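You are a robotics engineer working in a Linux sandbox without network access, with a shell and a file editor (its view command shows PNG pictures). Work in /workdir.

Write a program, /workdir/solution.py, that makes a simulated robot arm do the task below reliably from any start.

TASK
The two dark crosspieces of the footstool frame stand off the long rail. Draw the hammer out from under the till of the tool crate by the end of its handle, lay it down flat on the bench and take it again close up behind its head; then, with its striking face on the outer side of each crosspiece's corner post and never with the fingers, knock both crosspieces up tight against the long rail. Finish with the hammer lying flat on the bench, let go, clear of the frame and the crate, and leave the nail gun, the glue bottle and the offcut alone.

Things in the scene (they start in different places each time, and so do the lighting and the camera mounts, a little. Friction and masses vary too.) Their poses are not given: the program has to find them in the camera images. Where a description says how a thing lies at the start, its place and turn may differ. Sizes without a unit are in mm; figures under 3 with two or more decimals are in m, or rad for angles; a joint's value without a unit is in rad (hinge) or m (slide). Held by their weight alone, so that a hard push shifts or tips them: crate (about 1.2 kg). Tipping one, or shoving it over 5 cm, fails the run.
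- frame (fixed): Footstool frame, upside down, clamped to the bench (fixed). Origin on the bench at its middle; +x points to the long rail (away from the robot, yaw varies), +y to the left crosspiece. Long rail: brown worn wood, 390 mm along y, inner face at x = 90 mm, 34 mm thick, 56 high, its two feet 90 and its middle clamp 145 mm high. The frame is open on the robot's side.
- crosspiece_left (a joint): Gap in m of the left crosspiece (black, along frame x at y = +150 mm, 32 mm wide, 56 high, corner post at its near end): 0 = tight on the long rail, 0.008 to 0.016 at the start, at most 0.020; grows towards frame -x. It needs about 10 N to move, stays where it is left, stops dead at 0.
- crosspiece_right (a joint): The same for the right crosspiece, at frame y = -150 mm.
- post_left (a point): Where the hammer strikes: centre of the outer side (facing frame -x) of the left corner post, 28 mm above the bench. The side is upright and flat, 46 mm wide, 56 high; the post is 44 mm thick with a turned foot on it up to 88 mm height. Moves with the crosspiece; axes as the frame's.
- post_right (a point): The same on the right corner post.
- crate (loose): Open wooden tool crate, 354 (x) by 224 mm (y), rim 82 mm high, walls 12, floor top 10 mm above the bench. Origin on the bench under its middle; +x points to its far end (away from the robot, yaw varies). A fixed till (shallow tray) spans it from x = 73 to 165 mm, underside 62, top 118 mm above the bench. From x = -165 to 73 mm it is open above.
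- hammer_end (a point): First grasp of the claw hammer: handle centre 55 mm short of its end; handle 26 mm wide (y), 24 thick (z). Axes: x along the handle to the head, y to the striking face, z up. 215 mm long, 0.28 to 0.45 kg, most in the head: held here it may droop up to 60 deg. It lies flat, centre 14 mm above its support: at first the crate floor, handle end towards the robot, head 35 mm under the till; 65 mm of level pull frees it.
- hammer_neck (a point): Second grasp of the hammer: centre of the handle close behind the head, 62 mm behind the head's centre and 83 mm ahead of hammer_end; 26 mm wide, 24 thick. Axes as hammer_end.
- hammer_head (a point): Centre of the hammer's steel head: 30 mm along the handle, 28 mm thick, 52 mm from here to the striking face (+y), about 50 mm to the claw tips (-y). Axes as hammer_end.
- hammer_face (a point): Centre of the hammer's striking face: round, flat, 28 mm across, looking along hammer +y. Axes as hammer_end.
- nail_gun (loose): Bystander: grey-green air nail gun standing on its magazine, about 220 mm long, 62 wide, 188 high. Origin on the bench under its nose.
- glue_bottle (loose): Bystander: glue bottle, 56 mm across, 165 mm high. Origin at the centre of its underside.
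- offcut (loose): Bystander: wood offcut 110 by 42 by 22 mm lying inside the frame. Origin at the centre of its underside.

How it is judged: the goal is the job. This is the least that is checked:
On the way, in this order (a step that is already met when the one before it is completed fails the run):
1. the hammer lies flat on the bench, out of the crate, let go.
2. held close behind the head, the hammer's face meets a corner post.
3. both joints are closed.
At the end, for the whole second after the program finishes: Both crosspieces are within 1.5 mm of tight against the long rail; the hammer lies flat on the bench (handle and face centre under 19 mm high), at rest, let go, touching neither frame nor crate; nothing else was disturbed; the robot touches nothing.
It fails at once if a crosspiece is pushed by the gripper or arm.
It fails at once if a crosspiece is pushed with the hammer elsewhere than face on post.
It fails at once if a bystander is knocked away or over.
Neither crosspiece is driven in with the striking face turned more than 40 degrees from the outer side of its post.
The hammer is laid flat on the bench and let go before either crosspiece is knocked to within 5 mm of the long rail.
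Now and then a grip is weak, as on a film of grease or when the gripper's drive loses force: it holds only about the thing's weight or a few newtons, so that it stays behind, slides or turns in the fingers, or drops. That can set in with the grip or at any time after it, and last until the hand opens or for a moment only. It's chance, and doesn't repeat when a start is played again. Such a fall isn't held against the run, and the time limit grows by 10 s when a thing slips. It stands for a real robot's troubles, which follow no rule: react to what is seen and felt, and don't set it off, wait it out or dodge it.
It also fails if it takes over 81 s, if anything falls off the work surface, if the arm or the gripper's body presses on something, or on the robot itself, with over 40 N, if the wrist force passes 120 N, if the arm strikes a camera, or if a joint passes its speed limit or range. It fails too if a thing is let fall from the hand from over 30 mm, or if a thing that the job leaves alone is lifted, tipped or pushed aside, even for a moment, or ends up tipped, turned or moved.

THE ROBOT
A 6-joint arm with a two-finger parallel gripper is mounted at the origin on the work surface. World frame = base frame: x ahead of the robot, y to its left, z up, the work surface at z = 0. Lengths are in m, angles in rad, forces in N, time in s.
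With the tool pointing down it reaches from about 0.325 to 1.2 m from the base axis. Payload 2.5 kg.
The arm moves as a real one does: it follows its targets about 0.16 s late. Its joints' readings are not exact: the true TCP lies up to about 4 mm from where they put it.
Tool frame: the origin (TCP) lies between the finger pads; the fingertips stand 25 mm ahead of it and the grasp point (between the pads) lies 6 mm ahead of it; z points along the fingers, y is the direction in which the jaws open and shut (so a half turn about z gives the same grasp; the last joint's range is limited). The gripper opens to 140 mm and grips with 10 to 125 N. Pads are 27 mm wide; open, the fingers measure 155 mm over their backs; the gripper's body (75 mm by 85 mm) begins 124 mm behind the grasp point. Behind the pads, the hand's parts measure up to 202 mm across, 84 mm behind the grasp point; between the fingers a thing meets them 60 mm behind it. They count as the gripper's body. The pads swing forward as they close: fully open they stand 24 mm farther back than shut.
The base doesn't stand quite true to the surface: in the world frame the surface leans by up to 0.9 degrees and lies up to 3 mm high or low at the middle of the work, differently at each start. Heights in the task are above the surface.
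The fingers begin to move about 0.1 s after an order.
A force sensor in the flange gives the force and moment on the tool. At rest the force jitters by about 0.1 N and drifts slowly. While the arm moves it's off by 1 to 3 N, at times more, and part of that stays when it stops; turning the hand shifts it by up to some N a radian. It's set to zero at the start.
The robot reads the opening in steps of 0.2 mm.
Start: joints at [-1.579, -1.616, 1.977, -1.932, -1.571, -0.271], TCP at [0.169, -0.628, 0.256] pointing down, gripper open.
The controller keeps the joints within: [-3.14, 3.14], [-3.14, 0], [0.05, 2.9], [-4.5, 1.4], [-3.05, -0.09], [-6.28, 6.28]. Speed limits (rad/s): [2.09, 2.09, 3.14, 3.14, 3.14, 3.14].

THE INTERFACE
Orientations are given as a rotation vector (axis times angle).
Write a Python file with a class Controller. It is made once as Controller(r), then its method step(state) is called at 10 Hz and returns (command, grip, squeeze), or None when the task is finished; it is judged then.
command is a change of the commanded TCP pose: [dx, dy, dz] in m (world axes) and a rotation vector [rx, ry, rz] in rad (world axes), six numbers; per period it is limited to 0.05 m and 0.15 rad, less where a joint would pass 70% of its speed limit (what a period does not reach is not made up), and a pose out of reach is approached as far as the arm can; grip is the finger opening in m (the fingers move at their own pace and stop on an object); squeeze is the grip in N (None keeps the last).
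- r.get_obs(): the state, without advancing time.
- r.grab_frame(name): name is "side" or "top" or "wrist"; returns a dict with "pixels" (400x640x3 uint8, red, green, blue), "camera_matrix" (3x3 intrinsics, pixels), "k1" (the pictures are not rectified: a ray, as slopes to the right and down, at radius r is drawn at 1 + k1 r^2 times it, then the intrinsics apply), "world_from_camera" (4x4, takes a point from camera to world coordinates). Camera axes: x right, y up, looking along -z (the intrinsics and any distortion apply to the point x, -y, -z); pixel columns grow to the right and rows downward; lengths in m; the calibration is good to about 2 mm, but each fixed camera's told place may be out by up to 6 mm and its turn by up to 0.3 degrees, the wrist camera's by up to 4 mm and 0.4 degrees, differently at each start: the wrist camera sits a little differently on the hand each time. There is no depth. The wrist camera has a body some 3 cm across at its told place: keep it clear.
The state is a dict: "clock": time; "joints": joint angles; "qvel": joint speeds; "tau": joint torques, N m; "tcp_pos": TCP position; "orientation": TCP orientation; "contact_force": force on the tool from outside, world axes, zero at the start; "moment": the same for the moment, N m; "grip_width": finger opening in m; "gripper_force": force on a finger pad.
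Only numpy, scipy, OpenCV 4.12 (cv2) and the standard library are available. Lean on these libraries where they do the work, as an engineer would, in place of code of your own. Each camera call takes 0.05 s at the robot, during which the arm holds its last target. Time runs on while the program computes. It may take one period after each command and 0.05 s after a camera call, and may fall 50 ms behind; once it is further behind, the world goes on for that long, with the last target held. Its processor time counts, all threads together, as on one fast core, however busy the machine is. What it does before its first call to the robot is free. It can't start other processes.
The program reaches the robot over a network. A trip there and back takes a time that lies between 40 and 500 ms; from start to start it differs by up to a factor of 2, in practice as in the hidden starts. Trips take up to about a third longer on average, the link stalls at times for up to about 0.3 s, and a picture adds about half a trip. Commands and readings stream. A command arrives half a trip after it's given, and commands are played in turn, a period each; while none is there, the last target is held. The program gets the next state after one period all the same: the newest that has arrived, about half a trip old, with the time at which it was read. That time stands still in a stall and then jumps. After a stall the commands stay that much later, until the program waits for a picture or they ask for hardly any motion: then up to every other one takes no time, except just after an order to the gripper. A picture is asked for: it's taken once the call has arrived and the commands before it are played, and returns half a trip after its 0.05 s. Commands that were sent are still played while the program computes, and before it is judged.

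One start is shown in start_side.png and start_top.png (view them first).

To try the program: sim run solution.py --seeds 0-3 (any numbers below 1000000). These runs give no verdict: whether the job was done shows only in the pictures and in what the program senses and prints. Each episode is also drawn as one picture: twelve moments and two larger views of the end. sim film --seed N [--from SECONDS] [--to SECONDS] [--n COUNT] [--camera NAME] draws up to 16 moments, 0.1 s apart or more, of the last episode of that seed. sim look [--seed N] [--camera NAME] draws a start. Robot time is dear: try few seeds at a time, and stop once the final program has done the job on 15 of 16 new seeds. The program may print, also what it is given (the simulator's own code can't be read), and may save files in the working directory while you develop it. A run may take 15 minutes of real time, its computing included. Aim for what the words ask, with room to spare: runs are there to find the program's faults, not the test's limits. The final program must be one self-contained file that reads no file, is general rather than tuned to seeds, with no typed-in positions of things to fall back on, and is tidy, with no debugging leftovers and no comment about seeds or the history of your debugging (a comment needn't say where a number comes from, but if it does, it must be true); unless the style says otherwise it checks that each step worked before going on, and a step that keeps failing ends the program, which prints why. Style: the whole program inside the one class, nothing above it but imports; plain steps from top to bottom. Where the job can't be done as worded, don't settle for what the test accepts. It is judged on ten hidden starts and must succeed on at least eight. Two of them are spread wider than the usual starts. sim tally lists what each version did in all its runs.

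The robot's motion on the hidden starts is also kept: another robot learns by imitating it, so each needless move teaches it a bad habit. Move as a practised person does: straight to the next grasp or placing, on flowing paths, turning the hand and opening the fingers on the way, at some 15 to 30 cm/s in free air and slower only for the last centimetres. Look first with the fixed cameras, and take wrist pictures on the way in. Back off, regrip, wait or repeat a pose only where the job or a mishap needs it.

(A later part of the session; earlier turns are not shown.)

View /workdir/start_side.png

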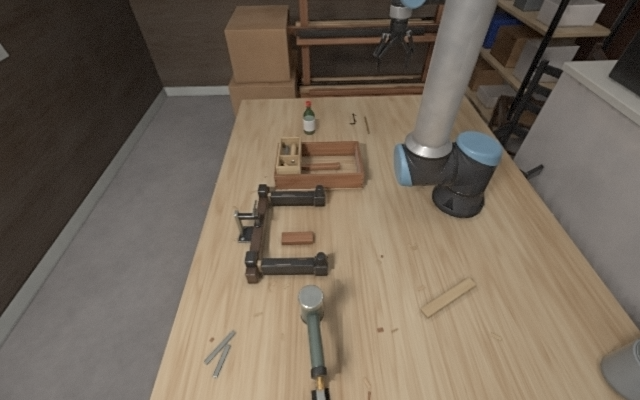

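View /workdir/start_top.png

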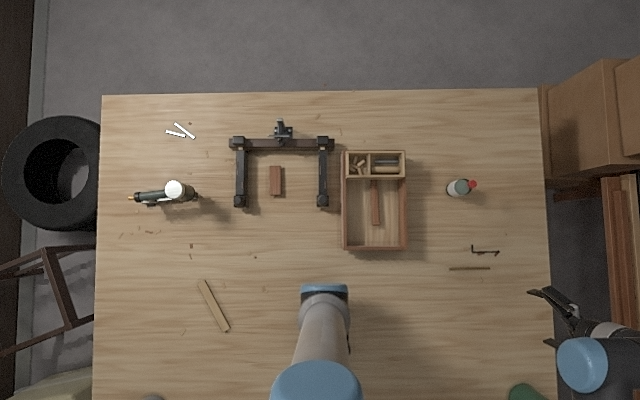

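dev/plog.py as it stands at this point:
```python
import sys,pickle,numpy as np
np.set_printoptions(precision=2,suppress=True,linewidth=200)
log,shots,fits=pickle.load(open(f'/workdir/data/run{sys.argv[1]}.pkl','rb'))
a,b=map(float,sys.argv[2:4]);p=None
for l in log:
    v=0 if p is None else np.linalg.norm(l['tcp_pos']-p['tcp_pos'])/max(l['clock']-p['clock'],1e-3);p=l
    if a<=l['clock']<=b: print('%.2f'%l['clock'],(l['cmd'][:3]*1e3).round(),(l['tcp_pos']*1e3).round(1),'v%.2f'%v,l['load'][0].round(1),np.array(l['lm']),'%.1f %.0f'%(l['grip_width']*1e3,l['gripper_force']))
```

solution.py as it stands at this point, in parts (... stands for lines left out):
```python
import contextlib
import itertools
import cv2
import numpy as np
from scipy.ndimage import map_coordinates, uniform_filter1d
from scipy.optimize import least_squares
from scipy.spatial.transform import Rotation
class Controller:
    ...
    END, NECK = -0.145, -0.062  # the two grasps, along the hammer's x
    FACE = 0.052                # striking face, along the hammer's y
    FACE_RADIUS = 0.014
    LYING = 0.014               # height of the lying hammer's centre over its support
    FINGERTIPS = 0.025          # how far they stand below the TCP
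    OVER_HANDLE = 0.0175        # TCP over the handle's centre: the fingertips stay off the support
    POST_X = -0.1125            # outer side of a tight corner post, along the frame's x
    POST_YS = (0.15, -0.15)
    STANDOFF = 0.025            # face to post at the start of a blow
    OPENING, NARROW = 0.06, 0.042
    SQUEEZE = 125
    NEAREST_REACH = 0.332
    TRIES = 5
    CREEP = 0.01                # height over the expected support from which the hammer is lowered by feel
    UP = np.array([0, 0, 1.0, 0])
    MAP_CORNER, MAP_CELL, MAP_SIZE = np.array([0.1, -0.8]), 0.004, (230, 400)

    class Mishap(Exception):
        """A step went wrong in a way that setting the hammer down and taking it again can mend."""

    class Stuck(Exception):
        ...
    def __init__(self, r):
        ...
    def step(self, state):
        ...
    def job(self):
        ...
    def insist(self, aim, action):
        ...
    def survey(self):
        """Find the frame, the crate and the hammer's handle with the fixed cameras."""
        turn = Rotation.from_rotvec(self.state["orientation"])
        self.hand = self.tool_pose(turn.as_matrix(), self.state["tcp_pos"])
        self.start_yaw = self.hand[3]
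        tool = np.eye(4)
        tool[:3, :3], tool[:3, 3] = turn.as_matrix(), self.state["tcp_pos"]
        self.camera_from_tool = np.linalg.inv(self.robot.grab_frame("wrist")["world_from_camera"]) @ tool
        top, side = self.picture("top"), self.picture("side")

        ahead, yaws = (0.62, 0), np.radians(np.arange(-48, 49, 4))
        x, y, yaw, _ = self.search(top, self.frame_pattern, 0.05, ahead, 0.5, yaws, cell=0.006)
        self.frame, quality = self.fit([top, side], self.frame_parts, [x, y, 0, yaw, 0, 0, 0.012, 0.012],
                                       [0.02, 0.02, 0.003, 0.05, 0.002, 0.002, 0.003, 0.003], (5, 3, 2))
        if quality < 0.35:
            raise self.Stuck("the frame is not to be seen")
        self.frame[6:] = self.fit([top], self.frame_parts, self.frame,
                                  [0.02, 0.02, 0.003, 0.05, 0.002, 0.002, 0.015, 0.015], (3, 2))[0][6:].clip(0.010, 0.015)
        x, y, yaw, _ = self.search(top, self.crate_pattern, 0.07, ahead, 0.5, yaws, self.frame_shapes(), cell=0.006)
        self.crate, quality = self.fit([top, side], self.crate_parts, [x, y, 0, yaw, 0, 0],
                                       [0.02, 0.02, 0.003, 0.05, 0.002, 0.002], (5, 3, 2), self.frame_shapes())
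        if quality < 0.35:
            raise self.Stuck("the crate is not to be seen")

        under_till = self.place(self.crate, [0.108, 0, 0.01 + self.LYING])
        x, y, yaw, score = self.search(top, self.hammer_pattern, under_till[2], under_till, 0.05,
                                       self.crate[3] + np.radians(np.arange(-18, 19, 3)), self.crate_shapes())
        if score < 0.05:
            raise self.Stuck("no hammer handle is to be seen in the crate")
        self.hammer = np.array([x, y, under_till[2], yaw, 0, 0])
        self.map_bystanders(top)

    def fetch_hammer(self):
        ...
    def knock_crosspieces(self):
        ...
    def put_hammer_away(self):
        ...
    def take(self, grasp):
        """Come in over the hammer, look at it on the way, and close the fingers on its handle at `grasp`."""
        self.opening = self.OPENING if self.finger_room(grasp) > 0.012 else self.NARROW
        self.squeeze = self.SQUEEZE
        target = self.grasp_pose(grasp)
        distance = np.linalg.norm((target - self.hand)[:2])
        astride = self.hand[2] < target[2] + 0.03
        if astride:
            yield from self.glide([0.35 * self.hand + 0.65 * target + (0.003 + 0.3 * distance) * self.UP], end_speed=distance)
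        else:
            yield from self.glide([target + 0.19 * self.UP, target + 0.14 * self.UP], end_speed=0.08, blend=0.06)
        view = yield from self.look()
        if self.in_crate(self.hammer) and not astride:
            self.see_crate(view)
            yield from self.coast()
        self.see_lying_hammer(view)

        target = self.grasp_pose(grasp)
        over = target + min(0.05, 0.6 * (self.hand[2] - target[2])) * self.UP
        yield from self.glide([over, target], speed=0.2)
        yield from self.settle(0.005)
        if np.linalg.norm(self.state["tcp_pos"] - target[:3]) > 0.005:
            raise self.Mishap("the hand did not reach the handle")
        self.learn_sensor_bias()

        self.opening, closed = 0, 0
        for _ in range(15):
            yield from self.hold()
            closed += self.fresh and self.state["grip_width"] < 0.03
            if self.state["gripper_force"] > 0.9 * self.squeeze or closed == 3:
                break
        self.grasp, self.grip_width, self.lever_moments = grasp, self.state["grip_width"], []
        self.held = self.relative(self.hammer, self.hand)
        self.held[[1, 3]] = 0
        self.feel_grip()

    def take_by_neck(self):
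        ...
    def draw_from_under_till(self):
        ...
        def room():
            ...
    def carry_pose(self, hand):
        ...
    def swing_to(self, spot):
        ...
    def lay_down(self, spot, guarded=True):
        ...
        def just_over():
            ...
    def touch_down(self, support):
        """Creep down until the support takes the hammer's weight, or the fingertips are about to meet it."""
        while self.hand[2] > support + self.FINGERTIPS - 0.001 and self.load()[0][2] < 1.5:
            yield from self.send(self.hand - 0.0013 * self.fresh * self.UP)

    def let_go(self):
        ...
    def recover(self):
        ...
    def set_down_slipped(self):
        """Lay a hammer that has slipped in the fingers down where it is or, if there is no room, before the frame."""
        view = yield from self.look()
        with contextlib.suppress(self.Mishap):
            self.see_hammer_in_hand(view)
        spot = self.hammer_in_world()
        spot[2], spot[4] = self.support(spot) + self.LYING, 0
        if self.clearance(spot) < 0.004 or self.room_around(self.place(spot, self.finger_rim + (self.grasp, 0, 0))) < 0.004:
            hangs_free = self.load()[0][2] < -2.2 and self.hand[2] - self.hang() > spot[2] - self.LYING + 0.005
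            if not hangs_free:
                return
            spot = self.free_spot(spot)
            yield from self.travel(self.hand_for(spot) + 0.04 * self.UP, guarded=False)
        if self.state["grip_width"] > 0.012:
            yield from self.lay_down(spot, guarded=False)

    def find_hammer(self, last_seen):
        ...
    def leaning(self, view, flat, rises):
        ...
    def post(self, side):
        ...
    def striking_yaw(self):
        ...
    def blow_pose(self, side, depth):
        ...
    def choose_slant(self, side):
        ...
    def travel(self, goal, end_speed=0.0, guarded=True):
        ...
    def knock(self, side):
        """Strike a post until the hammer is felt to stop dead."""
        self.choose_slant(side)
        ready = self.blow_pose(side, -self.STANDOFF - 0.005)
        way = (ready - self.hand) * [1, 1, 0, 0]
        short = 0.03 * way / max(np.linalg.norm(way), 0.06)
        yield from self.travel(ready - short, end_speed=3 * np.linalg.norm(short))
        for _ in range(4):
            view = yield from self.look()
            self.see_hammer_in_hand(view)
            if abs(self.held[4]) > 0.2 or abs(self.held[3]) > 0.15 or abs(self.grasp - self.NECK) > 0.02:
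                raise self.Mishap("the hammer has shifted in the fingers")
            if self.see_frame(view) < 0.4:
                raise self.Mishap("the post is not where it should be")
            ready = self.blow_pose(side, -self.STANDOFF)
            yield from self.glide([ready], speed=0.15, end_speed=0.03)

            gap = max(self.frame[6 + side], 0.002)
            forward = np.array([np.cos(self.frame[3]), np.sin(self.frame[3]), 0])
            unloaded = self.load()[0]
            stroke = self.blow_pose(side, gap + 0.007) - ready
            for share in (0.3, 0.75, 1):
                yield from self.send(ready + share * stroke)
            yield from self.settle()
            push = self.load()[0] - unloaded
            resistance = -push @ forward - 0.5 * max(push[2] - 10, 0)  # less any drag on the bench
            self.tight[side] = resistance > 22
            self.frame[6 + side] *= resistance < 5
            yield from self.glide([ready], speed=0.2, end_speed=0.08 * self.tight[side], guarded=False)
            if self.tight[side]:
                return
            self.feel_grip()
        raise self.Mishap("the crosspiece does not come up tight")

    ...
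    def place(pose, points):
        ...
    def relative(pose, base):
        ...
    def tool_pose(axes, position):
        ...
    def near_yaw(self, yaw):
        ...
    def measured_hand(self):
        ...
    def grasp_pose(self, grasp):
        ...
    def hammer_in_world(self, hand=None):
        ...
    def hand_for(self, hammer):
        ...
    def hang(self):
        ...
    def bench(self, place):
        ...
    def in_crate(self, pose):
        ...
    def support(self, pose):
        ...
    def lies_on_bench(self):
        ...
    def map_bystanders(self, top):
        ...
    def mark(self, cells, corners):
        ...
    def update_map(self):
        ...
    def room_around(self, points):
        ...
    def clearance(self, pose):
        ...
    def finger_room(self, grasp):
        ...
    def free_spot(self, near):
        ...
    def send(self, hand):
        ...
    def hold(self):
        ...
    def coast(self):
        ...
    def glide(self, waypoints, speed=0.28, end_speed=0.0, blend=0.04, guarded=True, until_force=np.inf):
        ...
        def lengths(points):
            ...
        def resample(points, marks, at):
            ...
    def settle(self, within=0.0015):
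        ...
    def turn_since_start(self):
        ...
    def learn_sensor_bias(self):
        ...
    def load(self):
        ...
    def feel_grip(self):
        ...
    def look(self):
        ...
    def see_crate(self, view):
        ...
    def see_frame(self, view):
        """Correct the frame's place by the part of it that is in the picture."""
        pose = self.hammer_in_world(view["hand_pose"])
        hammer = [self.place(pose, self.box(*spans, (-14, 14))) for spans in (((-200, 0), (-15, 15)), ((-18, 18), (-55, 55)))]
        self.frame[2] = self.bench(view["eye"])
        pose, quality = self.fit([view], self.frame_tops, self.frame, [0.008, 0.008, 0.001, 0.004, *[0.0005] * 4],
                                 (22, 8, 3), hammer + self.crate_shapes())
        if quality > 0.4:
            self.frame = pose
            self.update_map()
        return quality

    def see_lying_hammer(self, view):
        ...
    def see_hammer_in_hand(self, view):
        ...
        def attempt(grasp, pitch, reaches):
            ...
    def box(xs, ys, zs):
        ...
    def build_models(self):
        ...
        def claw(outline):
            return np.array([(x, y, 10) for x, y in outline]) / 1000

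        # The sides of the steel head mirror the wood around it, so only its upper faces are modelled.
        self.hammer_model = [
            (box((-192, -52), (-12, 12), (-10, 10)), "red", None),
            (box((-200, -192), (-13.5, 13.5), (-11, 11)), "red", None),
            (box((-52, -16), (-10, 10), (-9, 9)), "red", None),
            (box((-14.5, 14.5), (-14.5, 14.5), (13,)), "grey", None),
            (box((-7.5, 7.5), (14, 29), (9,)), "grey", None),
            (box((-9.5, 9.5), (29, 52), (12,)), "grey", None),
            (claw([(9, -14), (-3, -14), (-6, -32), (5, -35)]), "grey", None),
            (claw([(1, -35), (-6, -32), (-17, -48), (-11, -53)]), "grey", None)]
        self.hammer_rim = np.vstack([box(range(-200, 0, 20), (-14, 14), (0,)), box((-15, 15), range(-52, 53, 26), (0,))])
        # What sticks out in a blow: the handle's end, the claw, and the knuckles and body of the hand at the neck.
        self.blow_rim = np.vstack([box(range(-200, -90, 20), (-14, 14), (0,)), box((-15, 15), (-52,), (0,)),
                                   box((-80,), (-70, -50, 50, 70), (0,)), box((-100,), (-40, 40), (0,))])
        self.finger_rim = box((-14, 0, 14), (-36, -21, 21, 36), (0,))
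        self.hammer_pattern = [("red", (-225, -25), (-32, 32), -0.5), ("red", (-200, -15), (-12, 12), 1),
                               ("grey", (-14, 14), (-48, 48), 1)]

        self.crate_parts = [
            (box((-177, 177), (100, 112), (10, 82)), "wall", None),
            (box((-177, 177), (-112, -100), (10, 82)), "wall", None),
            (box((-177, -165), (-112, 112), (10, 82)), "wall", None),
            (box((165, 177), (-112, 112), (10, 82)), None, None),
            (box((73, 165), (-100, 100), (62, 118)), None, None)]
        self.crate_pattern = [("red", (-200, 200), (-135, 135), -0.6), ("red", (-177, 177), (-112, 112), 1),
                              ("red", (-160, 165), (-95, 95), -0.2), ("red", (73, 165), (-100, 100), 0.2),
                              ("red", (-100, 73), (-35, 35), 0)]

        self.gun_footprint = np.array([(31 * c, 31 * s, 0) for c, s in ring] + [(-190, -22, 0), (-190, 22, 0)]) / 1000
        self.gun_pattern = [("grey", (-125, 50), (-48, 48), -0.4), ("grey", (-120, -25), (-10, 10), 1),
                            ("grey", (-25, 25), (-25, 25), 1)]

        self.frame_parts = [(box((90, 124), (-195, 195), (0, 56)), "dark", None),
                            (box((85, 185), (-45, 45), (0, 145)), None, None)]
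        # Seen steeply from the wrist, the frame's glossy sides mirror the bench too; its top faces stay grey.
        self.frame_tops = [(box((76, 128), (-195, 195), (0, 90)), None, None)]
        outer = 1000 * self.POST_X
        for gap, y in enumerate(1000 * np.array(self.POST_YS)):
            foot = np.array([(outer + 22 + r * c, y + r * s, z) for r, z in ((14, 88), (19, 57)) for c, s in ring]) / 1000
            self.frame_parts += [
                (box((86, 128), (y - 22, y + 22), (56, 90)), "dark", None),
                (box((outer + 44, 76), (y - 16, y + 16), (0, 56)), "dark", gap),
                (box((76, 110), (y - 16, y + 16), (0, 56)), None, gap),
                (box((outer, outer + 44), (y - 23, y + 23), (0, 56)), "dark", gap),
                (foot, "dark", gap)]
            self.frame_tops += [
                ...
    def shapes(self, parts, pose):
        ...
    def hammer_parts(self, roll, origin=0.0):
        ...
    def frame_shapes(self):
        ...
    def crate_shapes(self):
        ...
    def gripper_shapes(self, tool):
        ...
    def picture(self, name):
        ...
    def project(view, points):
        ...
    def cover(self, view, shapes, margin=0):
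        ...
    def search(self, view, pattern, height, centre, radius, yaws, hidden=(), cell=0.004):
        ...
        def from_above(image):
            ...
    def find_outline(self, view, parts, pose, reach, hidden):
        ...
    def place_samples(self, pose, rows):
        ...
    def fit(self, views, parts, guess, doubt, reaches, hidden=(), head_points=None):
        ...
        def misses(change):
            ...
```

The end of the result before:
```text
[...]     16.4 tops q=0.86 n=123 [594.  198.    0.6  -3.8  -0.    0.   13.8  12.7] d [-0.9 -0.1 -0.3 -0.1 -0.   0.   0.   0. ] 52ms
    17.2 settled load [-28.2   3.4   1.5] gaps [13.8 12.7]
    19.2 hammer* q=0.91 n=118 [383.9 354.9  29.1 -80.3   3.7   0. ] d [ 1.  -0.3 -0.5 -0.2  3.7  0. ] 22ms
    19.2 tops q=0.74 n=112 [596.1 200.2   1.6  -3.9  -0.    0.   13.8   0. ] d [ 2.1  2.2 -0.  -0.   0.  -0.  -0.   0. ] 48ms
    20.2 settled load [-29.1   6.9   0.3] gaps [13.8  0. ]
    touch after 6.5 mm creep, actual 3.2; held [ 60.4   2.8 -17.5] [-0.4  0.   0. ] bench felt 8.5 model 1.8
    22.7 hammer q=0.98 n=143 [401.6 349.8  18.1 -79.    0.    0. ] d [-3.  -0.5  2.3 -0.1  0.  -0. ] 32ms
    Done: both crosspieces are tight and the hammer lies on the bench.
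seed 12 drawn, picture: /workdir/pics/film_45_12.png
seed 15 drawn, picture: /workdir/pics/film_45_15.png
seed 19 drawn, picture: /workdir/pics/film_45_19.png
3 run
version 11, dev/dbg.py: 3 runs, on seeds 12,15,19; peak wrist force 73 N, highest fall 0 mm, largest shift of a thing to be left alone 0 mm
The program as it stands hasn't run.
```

```bash
cd /workdir && python3 dev/plog.py 19 16.3 23; python3 - <<'P'
import pickle,numpy as np
for s in (12,14,15,19):
    log,_,_=pickle.load(open(f'/workdir/data/run{s}.pkl','rb'))
    f=np.array([np.linalg.norm(l['contact_force']) for l in log]);i=np.argsort(-f)[:3]
    print(s,[(round(log[k]['clock'],1),log[k]['contact_force'].round()) for k in i])
P
```

View /workdir/pics/film_45_19.png

```text
16.39 [384. 122.  46.] [383.  125.1  45.3] v0.03 [ 0.   0.5 -3.8] [] 19.7 123
16.49 [397. 121.  46.] [382.9 125.1  46.1] v0.01 [ 0.2  0.7 -4.8] [] 19.7 123
16.59 [417. 120.  46.] [383.1 124.5  47.1] v0.01 [ 0.4  1.  -4.4] [] 19.7 123
16.69 [429. 119.  46.] [385.4 123.   46.5] v0.03 [-1.5  0.7 -4.3] [] 19.7 123
16.79 [429. 119.  46.] [395.1 121.7  46.2] v0.10 [-2.   0.1 -3.8] [] 19.7 123
16.89 [429. 119.  46.] [409.8 120.4  46.4] v0.15 [-0.2  0.1 -4.4] [] 19.7 123
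16.99 [429. 119.  46.] [420.  119.6  45.6] v0.10 [-8.7  1.5 -3.1] [] 19.7 123
17.08 [429. 119.  46.] [423.9 119.4  45. ] v0.04 [-23.1   3.    0.7] [] 19.7 124
17.19 [425. 119.  46.] [424.3 119.5  44.1] v0.01 [-28.2   3.4   1.5] [] 19.7 124
17.29 [418. 120.  46.] [424.4 119.5  43.9] v0.00 [-29.9   3.6   1.9] [] 19.7 125
17.39 [406. 120.  46.] [424.2 119.5  43.9] v0.00 [-26.    1.6  -1.4] [] 19.7 124
17.48 [393. 121.  46.] [423.1 119.4  44.4] v0.01 [-10.1  -0.2  -6.4] [] 19.7 123
17.59 [384. 122.  46.] [419.3 119.6  45.9] v0.04 [ 2.  -0.3 -4.6] [] 19.7 123
17.69 [384. 133.  47.] [409.9 120.2  46.2] v0.09 [ 1.7  0.7 -5.2] [] 19.7 123
17.79 [384. 149.  47.] [398.5 121.   46.2] v0.11 [ 0.7  1.1 -4. ] [] 19.7 123
17.89 [383. 171.  47.] [389.4 123.1  46.2] v0.09 [-0.8 -0.3 -4.3] [] 19.7 123
17.99 [383. 197.  47.] [385.4 130.8  46.4] v0.09 [-0.  -1.2 -3.6] [] 19.0 127
18.09 [382. 223.  47.] [384.2 144.3  46.7] v0.14 [ 0.2 -1.  -4.7] [] 19.0 127
18.19 [382. 249.  47.] [383.7 163.3  47. ] v0.19 [ 0.3 -0.7 -4.3] [] 19.0 127
18.29 [382. 276.  47.] [383.5 186.5  47.1] v0.23 [-0.6 -0.5 -3.7] [] 19.0 127
18.39 [381. 302.  47.] [383.2 211.5  47.1] v0.25 [ 0.5 -0.  -4.4] [] 19.0 127
18.49 [381. 328.  47.] [382.8 237.3  47.2] v0.26 [ 1.1  0.3 -4.5] [] 19.0 127
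18.59 [381. 349.  47.] [382.4 263.4  47.2] v0.26 [ 1.2 -0.8 -3.7] [] 19.0 127
18.69 [380. 366.  47.] [382.  289.4  47.2] v0.26 [ 0.1  0.  -3.7] [] 19.0 127
18.79 [380. 377.  47.] [381.6 314.9  47.2] v0.25 [-0.8  0.2 -4.6] [] 19.0 127
18.89 [380. 385.  47.] [381.1 337.7  47.2] v0.23 [ 0.2  1.  -4.2] [] 19.0 127
19.18 [382. 394.  47.] [380.  373.7  47. ] v0.13 [ 0.6  0.8 -4.2] [] 19.0 127
19.27 [385. 404.  47.] [379.9 377.   46.9] v0.03 [ 0.5 -0.3 -4.1] [] 19.0 127
19.38 [386. 409.  47.] [380.1 382.8  46.9] v0.06 [-0.3  0.  -4.1] [] 19.0 127
19.48 [400. 408.  47.] [381.5 390.7  46.9] v0.08 [ 0.6  0.3 -3.8] [] 19.0 127
19.57 [420. 407.  47.] [383.4 399.1  47. ] v0.09 [ 1.   0.4 -4.3] [] 19.0 127
19.68 [432. 406.  47.] [386.4 405.   46.9] v0.07 [-1.3  1.3 -4.6] [] 19.0 127
19.77 [432. 406.  47.] [396.1 407.   46.9] v0.10 [-2.4  0.3 -3.9] [] 19.0 127
19.88 [432. 406.  47.] [411.4 406.9  47. ] v0.15 [-9.1  4.1 -0. ] [] 19.0 127
19.98 [432. 406.  47.] [422.6 406.2  46.5] v0.11 [-8.9  1.3 -2. ] [] 19.0 127
20.07 [432. 406.  47.] [426.9 405.9  46. ] v0.04 [-24.7   5.2  -1.3] [] 19.0 127
20.18 [428. 406.  47.] [427.4 405.6  45.3] v0.01 [-29.1   6.9   0.3] [] 19.0 128
20.27 [421. 407.  47.] [427.5 405.6  45.1] v0.00 [-30.7   7.1   1. ] [] 19.0 128
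20.38 [409. 407.  47.] [427.3 405.6  45.1] v0.00 [-27.2   5.6   0.2] [] 19.0 128
20.48 [395. 408.  47.] [425.9 405.5  45.5] v0.01 [-8.6 -0.8 -5.9] [] 19.0 127
20.57 [386. 409.  47.] [422.1 406.4  46.8] v0.04 [ 0.9  0.5 -4.5] [] 19.0 127
20.68 [386. 409.  43.] [412.5 407.1  46.9] v0.10 [ 0.4  0.8 -4.5] [] 19.0 127
20.77 [386. 409.  42.] [400.8 407.9  46.9] v0.12 [ 0.3  0.8 -3.9] [] 19.0 127
20.88 [386. 409.  41.] [391.5 408.6  46.5] v0.09 [-0.9  1.  -2.9] [] 19.0 127
20.98 [386. 409.  39.] [387.4 408.8  44.4] v0.05 [ 0.   0.5 -3.7] [] 19.0 127
21.07 [386. 409.  38.] [386.1 408.8  42.6] v0.02 [ 0.6 -0.1 -3.7] [] 19.0 127
21.18 [386. 409.  37.] [385.8 408.8  41.1] v0.02 [ 1.3  0.5 -2.9] [] 19.0 127
21.27 [386. 409.  41.] [385.9 409.   40. ] v0.01 [-5.2 -0.8 11.8] [] 19.0 128
21.37 [386. 409.  41.] [386.6 409.3  39.6] v0.01 [-10.2  -6.3  35.7] [] 19.0 131
21.48 [386. 409.  41.] [387.2 409.7  39.6] v0.01 [-3.  -1.  16.3] [] 20.2 108
21.57 [386. 409.  45.] [386.  409.1  39.7] v0.01 [-0.   0.2 -0.5] [] 43.5 0
21.68 [386. 409.  54.] [385.9 409.   40.4] v0.01 [ 0.   0.3 -0.7] [] 59.9 0
21.77 [386. 409.  70.] [385.9 409.   41.1] v0.01 [ 0.3  0.2 -1.6] [] 60.0 0
21.88 [386. 409.  91.] [385.7 408.9  44.2] v0.03 [ 0.6  0.1 -1.5] [] 60.0 0
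21.98 [386. 409. 112.] [385.7 408.9  51.8] v0.08 [ 0.6 -0.8 -1.3] [] 60.0 0
22.07 [386. 409. 127.] [385.8 408.9  64.7] v0.13 [-0.6  0.1 -1.7] [] 60.0 0
22.18 [386. 409. 137.] [386.  409.   82.5] v0.18 [ 1.2 -0.7 -1.8] [] 60.0 0
22.27 [386. 409. 141.] [386.3 409.2 102. ] v0.19 [ 0.6  0.9 -1.2] [] 60.0 0
22.38 [386. 409. 144.] [386.4 409.2 118.7] v0.17 [1.1 0.2 0.2] [] 60.0 0
22.66 [386. 409. 144.] [386.1 409.1 139.5] v0.07 [-0.4  0.5 -0.8] [] 60.0 0
12 [(21.6, array([-17., -11.,  58.])), (11.3, array([-20.,  -4.,  52.])), (13.5, array([-9.,  2., 35.]))]
14 [(21.3, array([-16.,  -6.,  53.])), (14.7, array([-45., -16.,   7.])), (14.6, array([-44., -15.,   5.]))]
15 [(10.9, array([-14.,  -3.,  47.])), (17.4, array([-43.,  16.,   4.])), (17.3, array([-42.,  16.,   4.]))]
19 [(13.6, array([-23.,  -8.,  65.])), (21.4, array([-10.,  -6.,  36.])), (13.5, array([-12.,  -4.,  34.]))]
```

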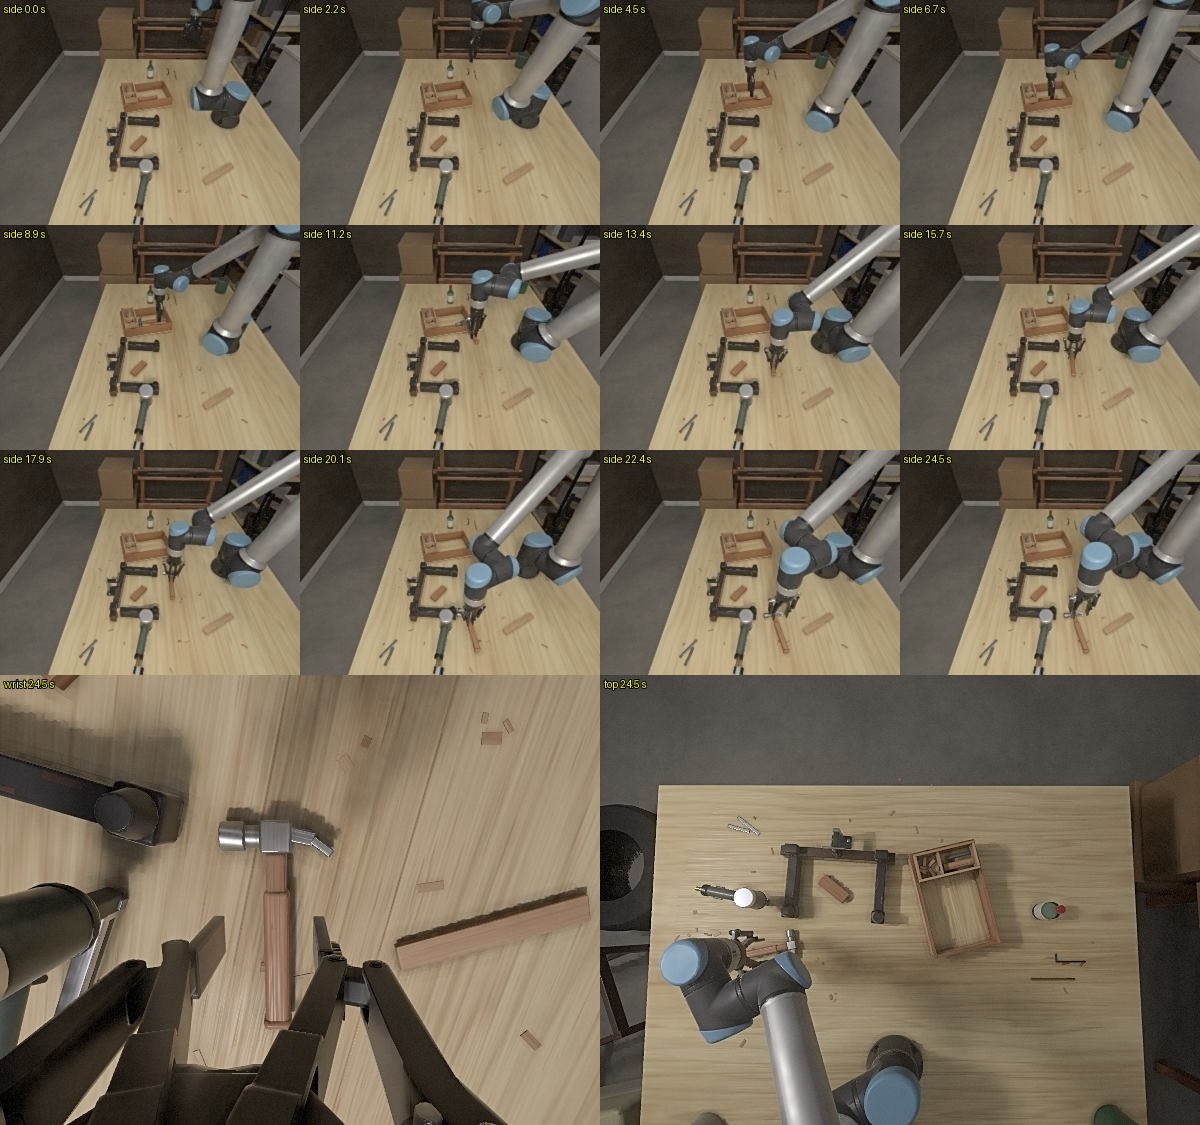

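```bash
cd /workdir && python3 - <<'P'
s=open('solution.py').read()
s=s.replace('    CREEP = 0.01                # height','    CREEP = 0.012               # height').replace('0.0013 * self.fresh','0.0011 * self.fresh')
s=s.replace('''        self.frame[6:] = self.fit([top], self.frame_parts, self.frame,
                                  [0.02, 0.02, 0.003, 0.05, 0.002, 0.002, 0.015, 0.015], (3, 2))[0][6:].clip(0.010, 0.015)
''','''        from_top, _ = self.fit([top], self.frame_parts, self.frame,
                               [0.02, 0.02, 0.003, 0.05, 0.002, 0.002, 0.015, 0.015], (3, 2))
        self.frame[6:] = from_top[6:].clip(0.010, 0.015)  # only sets the first blow's depth; tightness is felt
''')
s=s.replace('''            yield from self.glide([0.35 * self.hand + 0.65 * target + (0.003 + 0.3 * distance) * self.UP], end_speed=distance)
''','''            lookout = 0.35 * self.hand + 0.65 * target + (0.003 + 0.3 * distance) * self.UP
            yield from self.glide([lookout], end_speed=distance)
''')
s=s.replace('''        if self.clearance(spot) < 0.004 or self.room_around(self.place(spot, self.finger_rim + (self.grasp, 0, 0))) < 0.004:
''','''        fingers = self.place(spot, self.finger_rim + (self.grasp, 0, 0))
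        if min(self.clearance(spot), self.room_around(fingers)) < 0.004:
''')
s=s.replace('''        hammer = [self.place(pose, self.box(*spans, (-14, 14))) for spans in (((-200, 0), (-15, 15)), ((-18, 18), (-55, 55)))]
''','''        hammer = [self.place(pose, self.box(xs, ys, (-14, 14)))
                  for xs, ys in (((-200, 0), (-15, 15)), ((-18, 18), (-55, 55)))]
''')
s=s.replace('''        self.hammer_rim = np.vstack([box(range(-200, 0, 20), (-14, 14), (0,)), box((-15, 15), range(-52, 53, 26), (0,))])
''','''        self.hammer_rim = np.vstack([box(range(-200, 0, 20), (-14, 14), (0,)),
                                     box((-15, 15), range(-52, 53, 26), (0,))])
''')
s=s.replace('''            foot = np.array([(outer + 22 + r * c, y + r * s, z) for r, z in ((14, 88), (19, 57)) for c, s in ring]) / 1000
''','''            foot = np.array([(outer + 22 + r * c, y + r * s, z)
                             for r, z in ((14, 88), (19, 57)) for c, s in ring]) / 1000
''')
s=s.replace('''"""Find the frame, the crate and the hammer's handle with the fixed cameras."""''','''"""Find the frame, the crate, the hammer's handle and the bystanders with the fixed cameras."""''')
s=s.replace('''            self.frame[6 + side] *= resistance < 5
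''','''            if resistance > 5:  # the post was met, so it now stands about where a tight one does
                self.frame[6 + side] = 0
''')
open('solution.py','w').write(s)
P
awk 'length>120{print FILENAME": "FNR": "length}' solution.py; python3 -m pyflakes solution.py 2>&1 | head; sed -n 352,425p solution.py; sed -n 495,530p solution.py
```

```text
    def leaning(self, view, flat, rises):
        """The pose that looks like `flat` in a view when the head and the handle's end are raised."""
        ends = self.place(flat, [[0, 0, 0], [-0.2, 0, 0]])
        head, end = ends + (view["eye"] - ends) * (np.array(rises) / (view["eye"][2] - flat[2]))[:, None]
        along = head - end
        return np.array([*head, np.arctan2(along[1], along[0]), np.arcsin(-along[2] / np.linalg.norm(along)), 0])

    # ------------------------------------------------------------------ knocking

    def post(self, side):
        """Centre of the outer side of a corner post."""
        x, y, _ = self.place(self.frame, [self.POST_X - self.frame[6 + side], self.POST_YS[side], 0])
        return np.array([x, y, self.bench((x, y)) + 0.028])

    def striking_yaw(self):
        """The hammer's yaw at which its face looks along the frame's x, but for the slant."""
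        return self.frame[3] + self.slant - np.pi / 2 * np.sign(np.cos(self.held[5]))

    def blow_pose(self, side, depth):
        """The hand pose that puts the face `depth` beyond where the post's outer side now is."""
        forward, facing = (np.array([np.cos(yaw), np.sin(yaw), 0]) for yaw in self.frame[3] + np.array([0, self.slant]))
        rim_lead = self.FACE_RADIUS * abs(np.sin(self.slant))
        head = self.post(side) + (depth - rim_lead) * forward - self.FACE * facing
        return self.hand_for([*head, self.striking_yaw()])

    def choose_slant(self, side):
        """Strike square if the hammer and the hand have room for it, else as little aslant as gives them room."""
        rooms = {}
        for slant in np.radians([0, 5, 10, 15, 20, 25, 30, -5, -10]):
            self.slant = slant
            poses = [self.hammer_in_world(self.blow_pose(side, depth)) for depth in (-self.STANDOFF, 0, 0.018)]
            rooms[slant] = min(self.room_around(self.place(pose, self.blow_rim)) for pose in poses)
        self.slant = max(rooms, key=lambda slant: min(rooms[slant], 0.025) - 0.02 * abs(slant))
        if rooms[self.slant] < 0.001:
            raise self.Stuck("there is no room to strike the post without touching something else")

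    def travel(self, goal, end_speed=0.0, guarded=True):
        """Carry the hammer to `goal`: low if it is already in front of the posts, else over everything."""
        shares = np.linspace(0, 1, 12)[:, None]
        along = [self.hammer_in_world(hand) for hand in self.hand + shares * (goal - self.hand)]
        room = [self.clearance(pose) for pose in along]
        if min(room) > max(min(0.012, room[0] - 0.002, room[-1] - 0.002), 0.002):
            way = [np.array([*self.hand[:2], max(self.hand[2], goal[2]), self.hand[3]]), goal]
        else:
            way = [self.carry_pose(self.hand), self.carry_pose(goal), goal]
        yield from self.glide(way, end_speed=end_speed, guarded=guarded)

    def knock(self, side):
        """Strike a post until the hammer is felt to stop dead."""
        self.choose_slant(side)
        ready = self.blow_pose(side, -self.STANDOFF - 0.005)
        way = (ready - self.hand) * [1, 1, 0, 0]
        short = 0.03 * way / max(np.linalg.norm(way), 0.06)
        yield from self.travel(ready - short, end_speed=3 * np.linalg.norm(short))
        for _ in range(4):
            view = yield from self.look()
            self.see_hammer_in_hand(view)
            if abs(self.held[4]) > 0.2 or abs(self.held[3]) > 0.15 or abs(self.grasp - self.NECK) > 0.02:
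                raise self.Mishap("the hammer has shifted in the fingers")
            if self.see_frame(view) < 0.4:
                raise self.Mishap("the post is not where it should be")
            ready = self.blow_pose(side, -self.STANDOFF)
            yield from self.glide([ready], speed=0.15, end_speed=0.03)

            gap = max(self.frame[6 + side], 0.002)
            forward = np.array([np.cos(self.frame[3]), np.sin(self.frame[3]), 0])
            unloaded = self.load()[0]
            stroke = self.blow_pose(side, gap + 0.007) - ready
            for share in (0.3, 0.75, 1):
                yield from self.send(ready + share * stroke)
            yield from self.settle()
            push = self.load()[0] - unloaded
            resistance = -push @ forward - 0.5 * max(push[2] - 10, 0)  # less any drag on the bench
            self.tight[side] = resistance > 22
        return all(not self.in_crate(end) and end[2] < self.bench(end) + self.LYING + 0.015 for end in ends)

    def map_bystanders(self, top):
        """Mark the cells of the bench that something other than wood, the frame or the crate covers."""
        warp = top["projection"] @ [[self.MAP_CELL, 0, self.MAP_CORNER[0]], [0, self.MAP_CELL, self.MAP_CORNER[1]],
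                                    [0, 0, 0], [0, 0, 1]]
        known_shapes = self.frame_shapes() + self.crate_shapes()
        grey, known = (cv2.warpPerspective(image, warp, self.MAP_SIZE, flags=cv2.INTER_LINEAR | cv2.WARP_INVERSE_MAP)
                       for image in (top["cues"]["grey"], self.cover(top, known_shapes, 4)))
        taken = ((grey > np.median(grey) + 0.5) & (known == 0)).astype(np.uint8)
        self.bystanders = cv2.morphologyEx(taken, cv2.MORPH_OPEN, np.ones((3, 3), np.uint8))

        # The tall nail gun shows only by its cap and grip, which parallax puts well away from where it stands.
        handle_end = self.place(self.frame, [self.POST_X, self.POST_YS[0] + 0.2, 0])  # at the left post
        x, y, yaw, score = self.search(top, self.gun_pattern, 0.188, handle_end, 0.22,
                                       np.radians(np.arange(0, 360, 10)), known_shapes, cell=0.005)
        if score > 0.3:
            self.mark(self.bystanders, self.place(np.array([x, y, 0, yaw, 0, 0]), self.gun_footprint))
        self.update_map()

    def mark(self, cells, corners):
        """Mark the cells under a convex shape."""
        outline = np.round((corners[:, :2] - self.MAP_CORNER) / self.MAP_CELL).astype(np.int32)
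        cv2.fillConvexPoly(cells, cv2.convexHull(outline), 1)

    def update_map(self):
        """Distance from each cell of the bench to the frame, the crate's walls and till, or a bystander."""
        taken = self.bystanders.copy()
        for corners in self.frame_shapes() + self.crate_shapes():
            self.mark(taken, corners)
        self.distances = self.MAP_CELL * cv2.distanceTransform(1 - taken, cv2.DIST_L2, 5)

    def room_around(self, points):
        cells = (points[:, :2] - self.MAP_CORNER) / self.MAP_CELL
        return map_coordinates(self.distances, cells.T[::-1], order=1).min()
```

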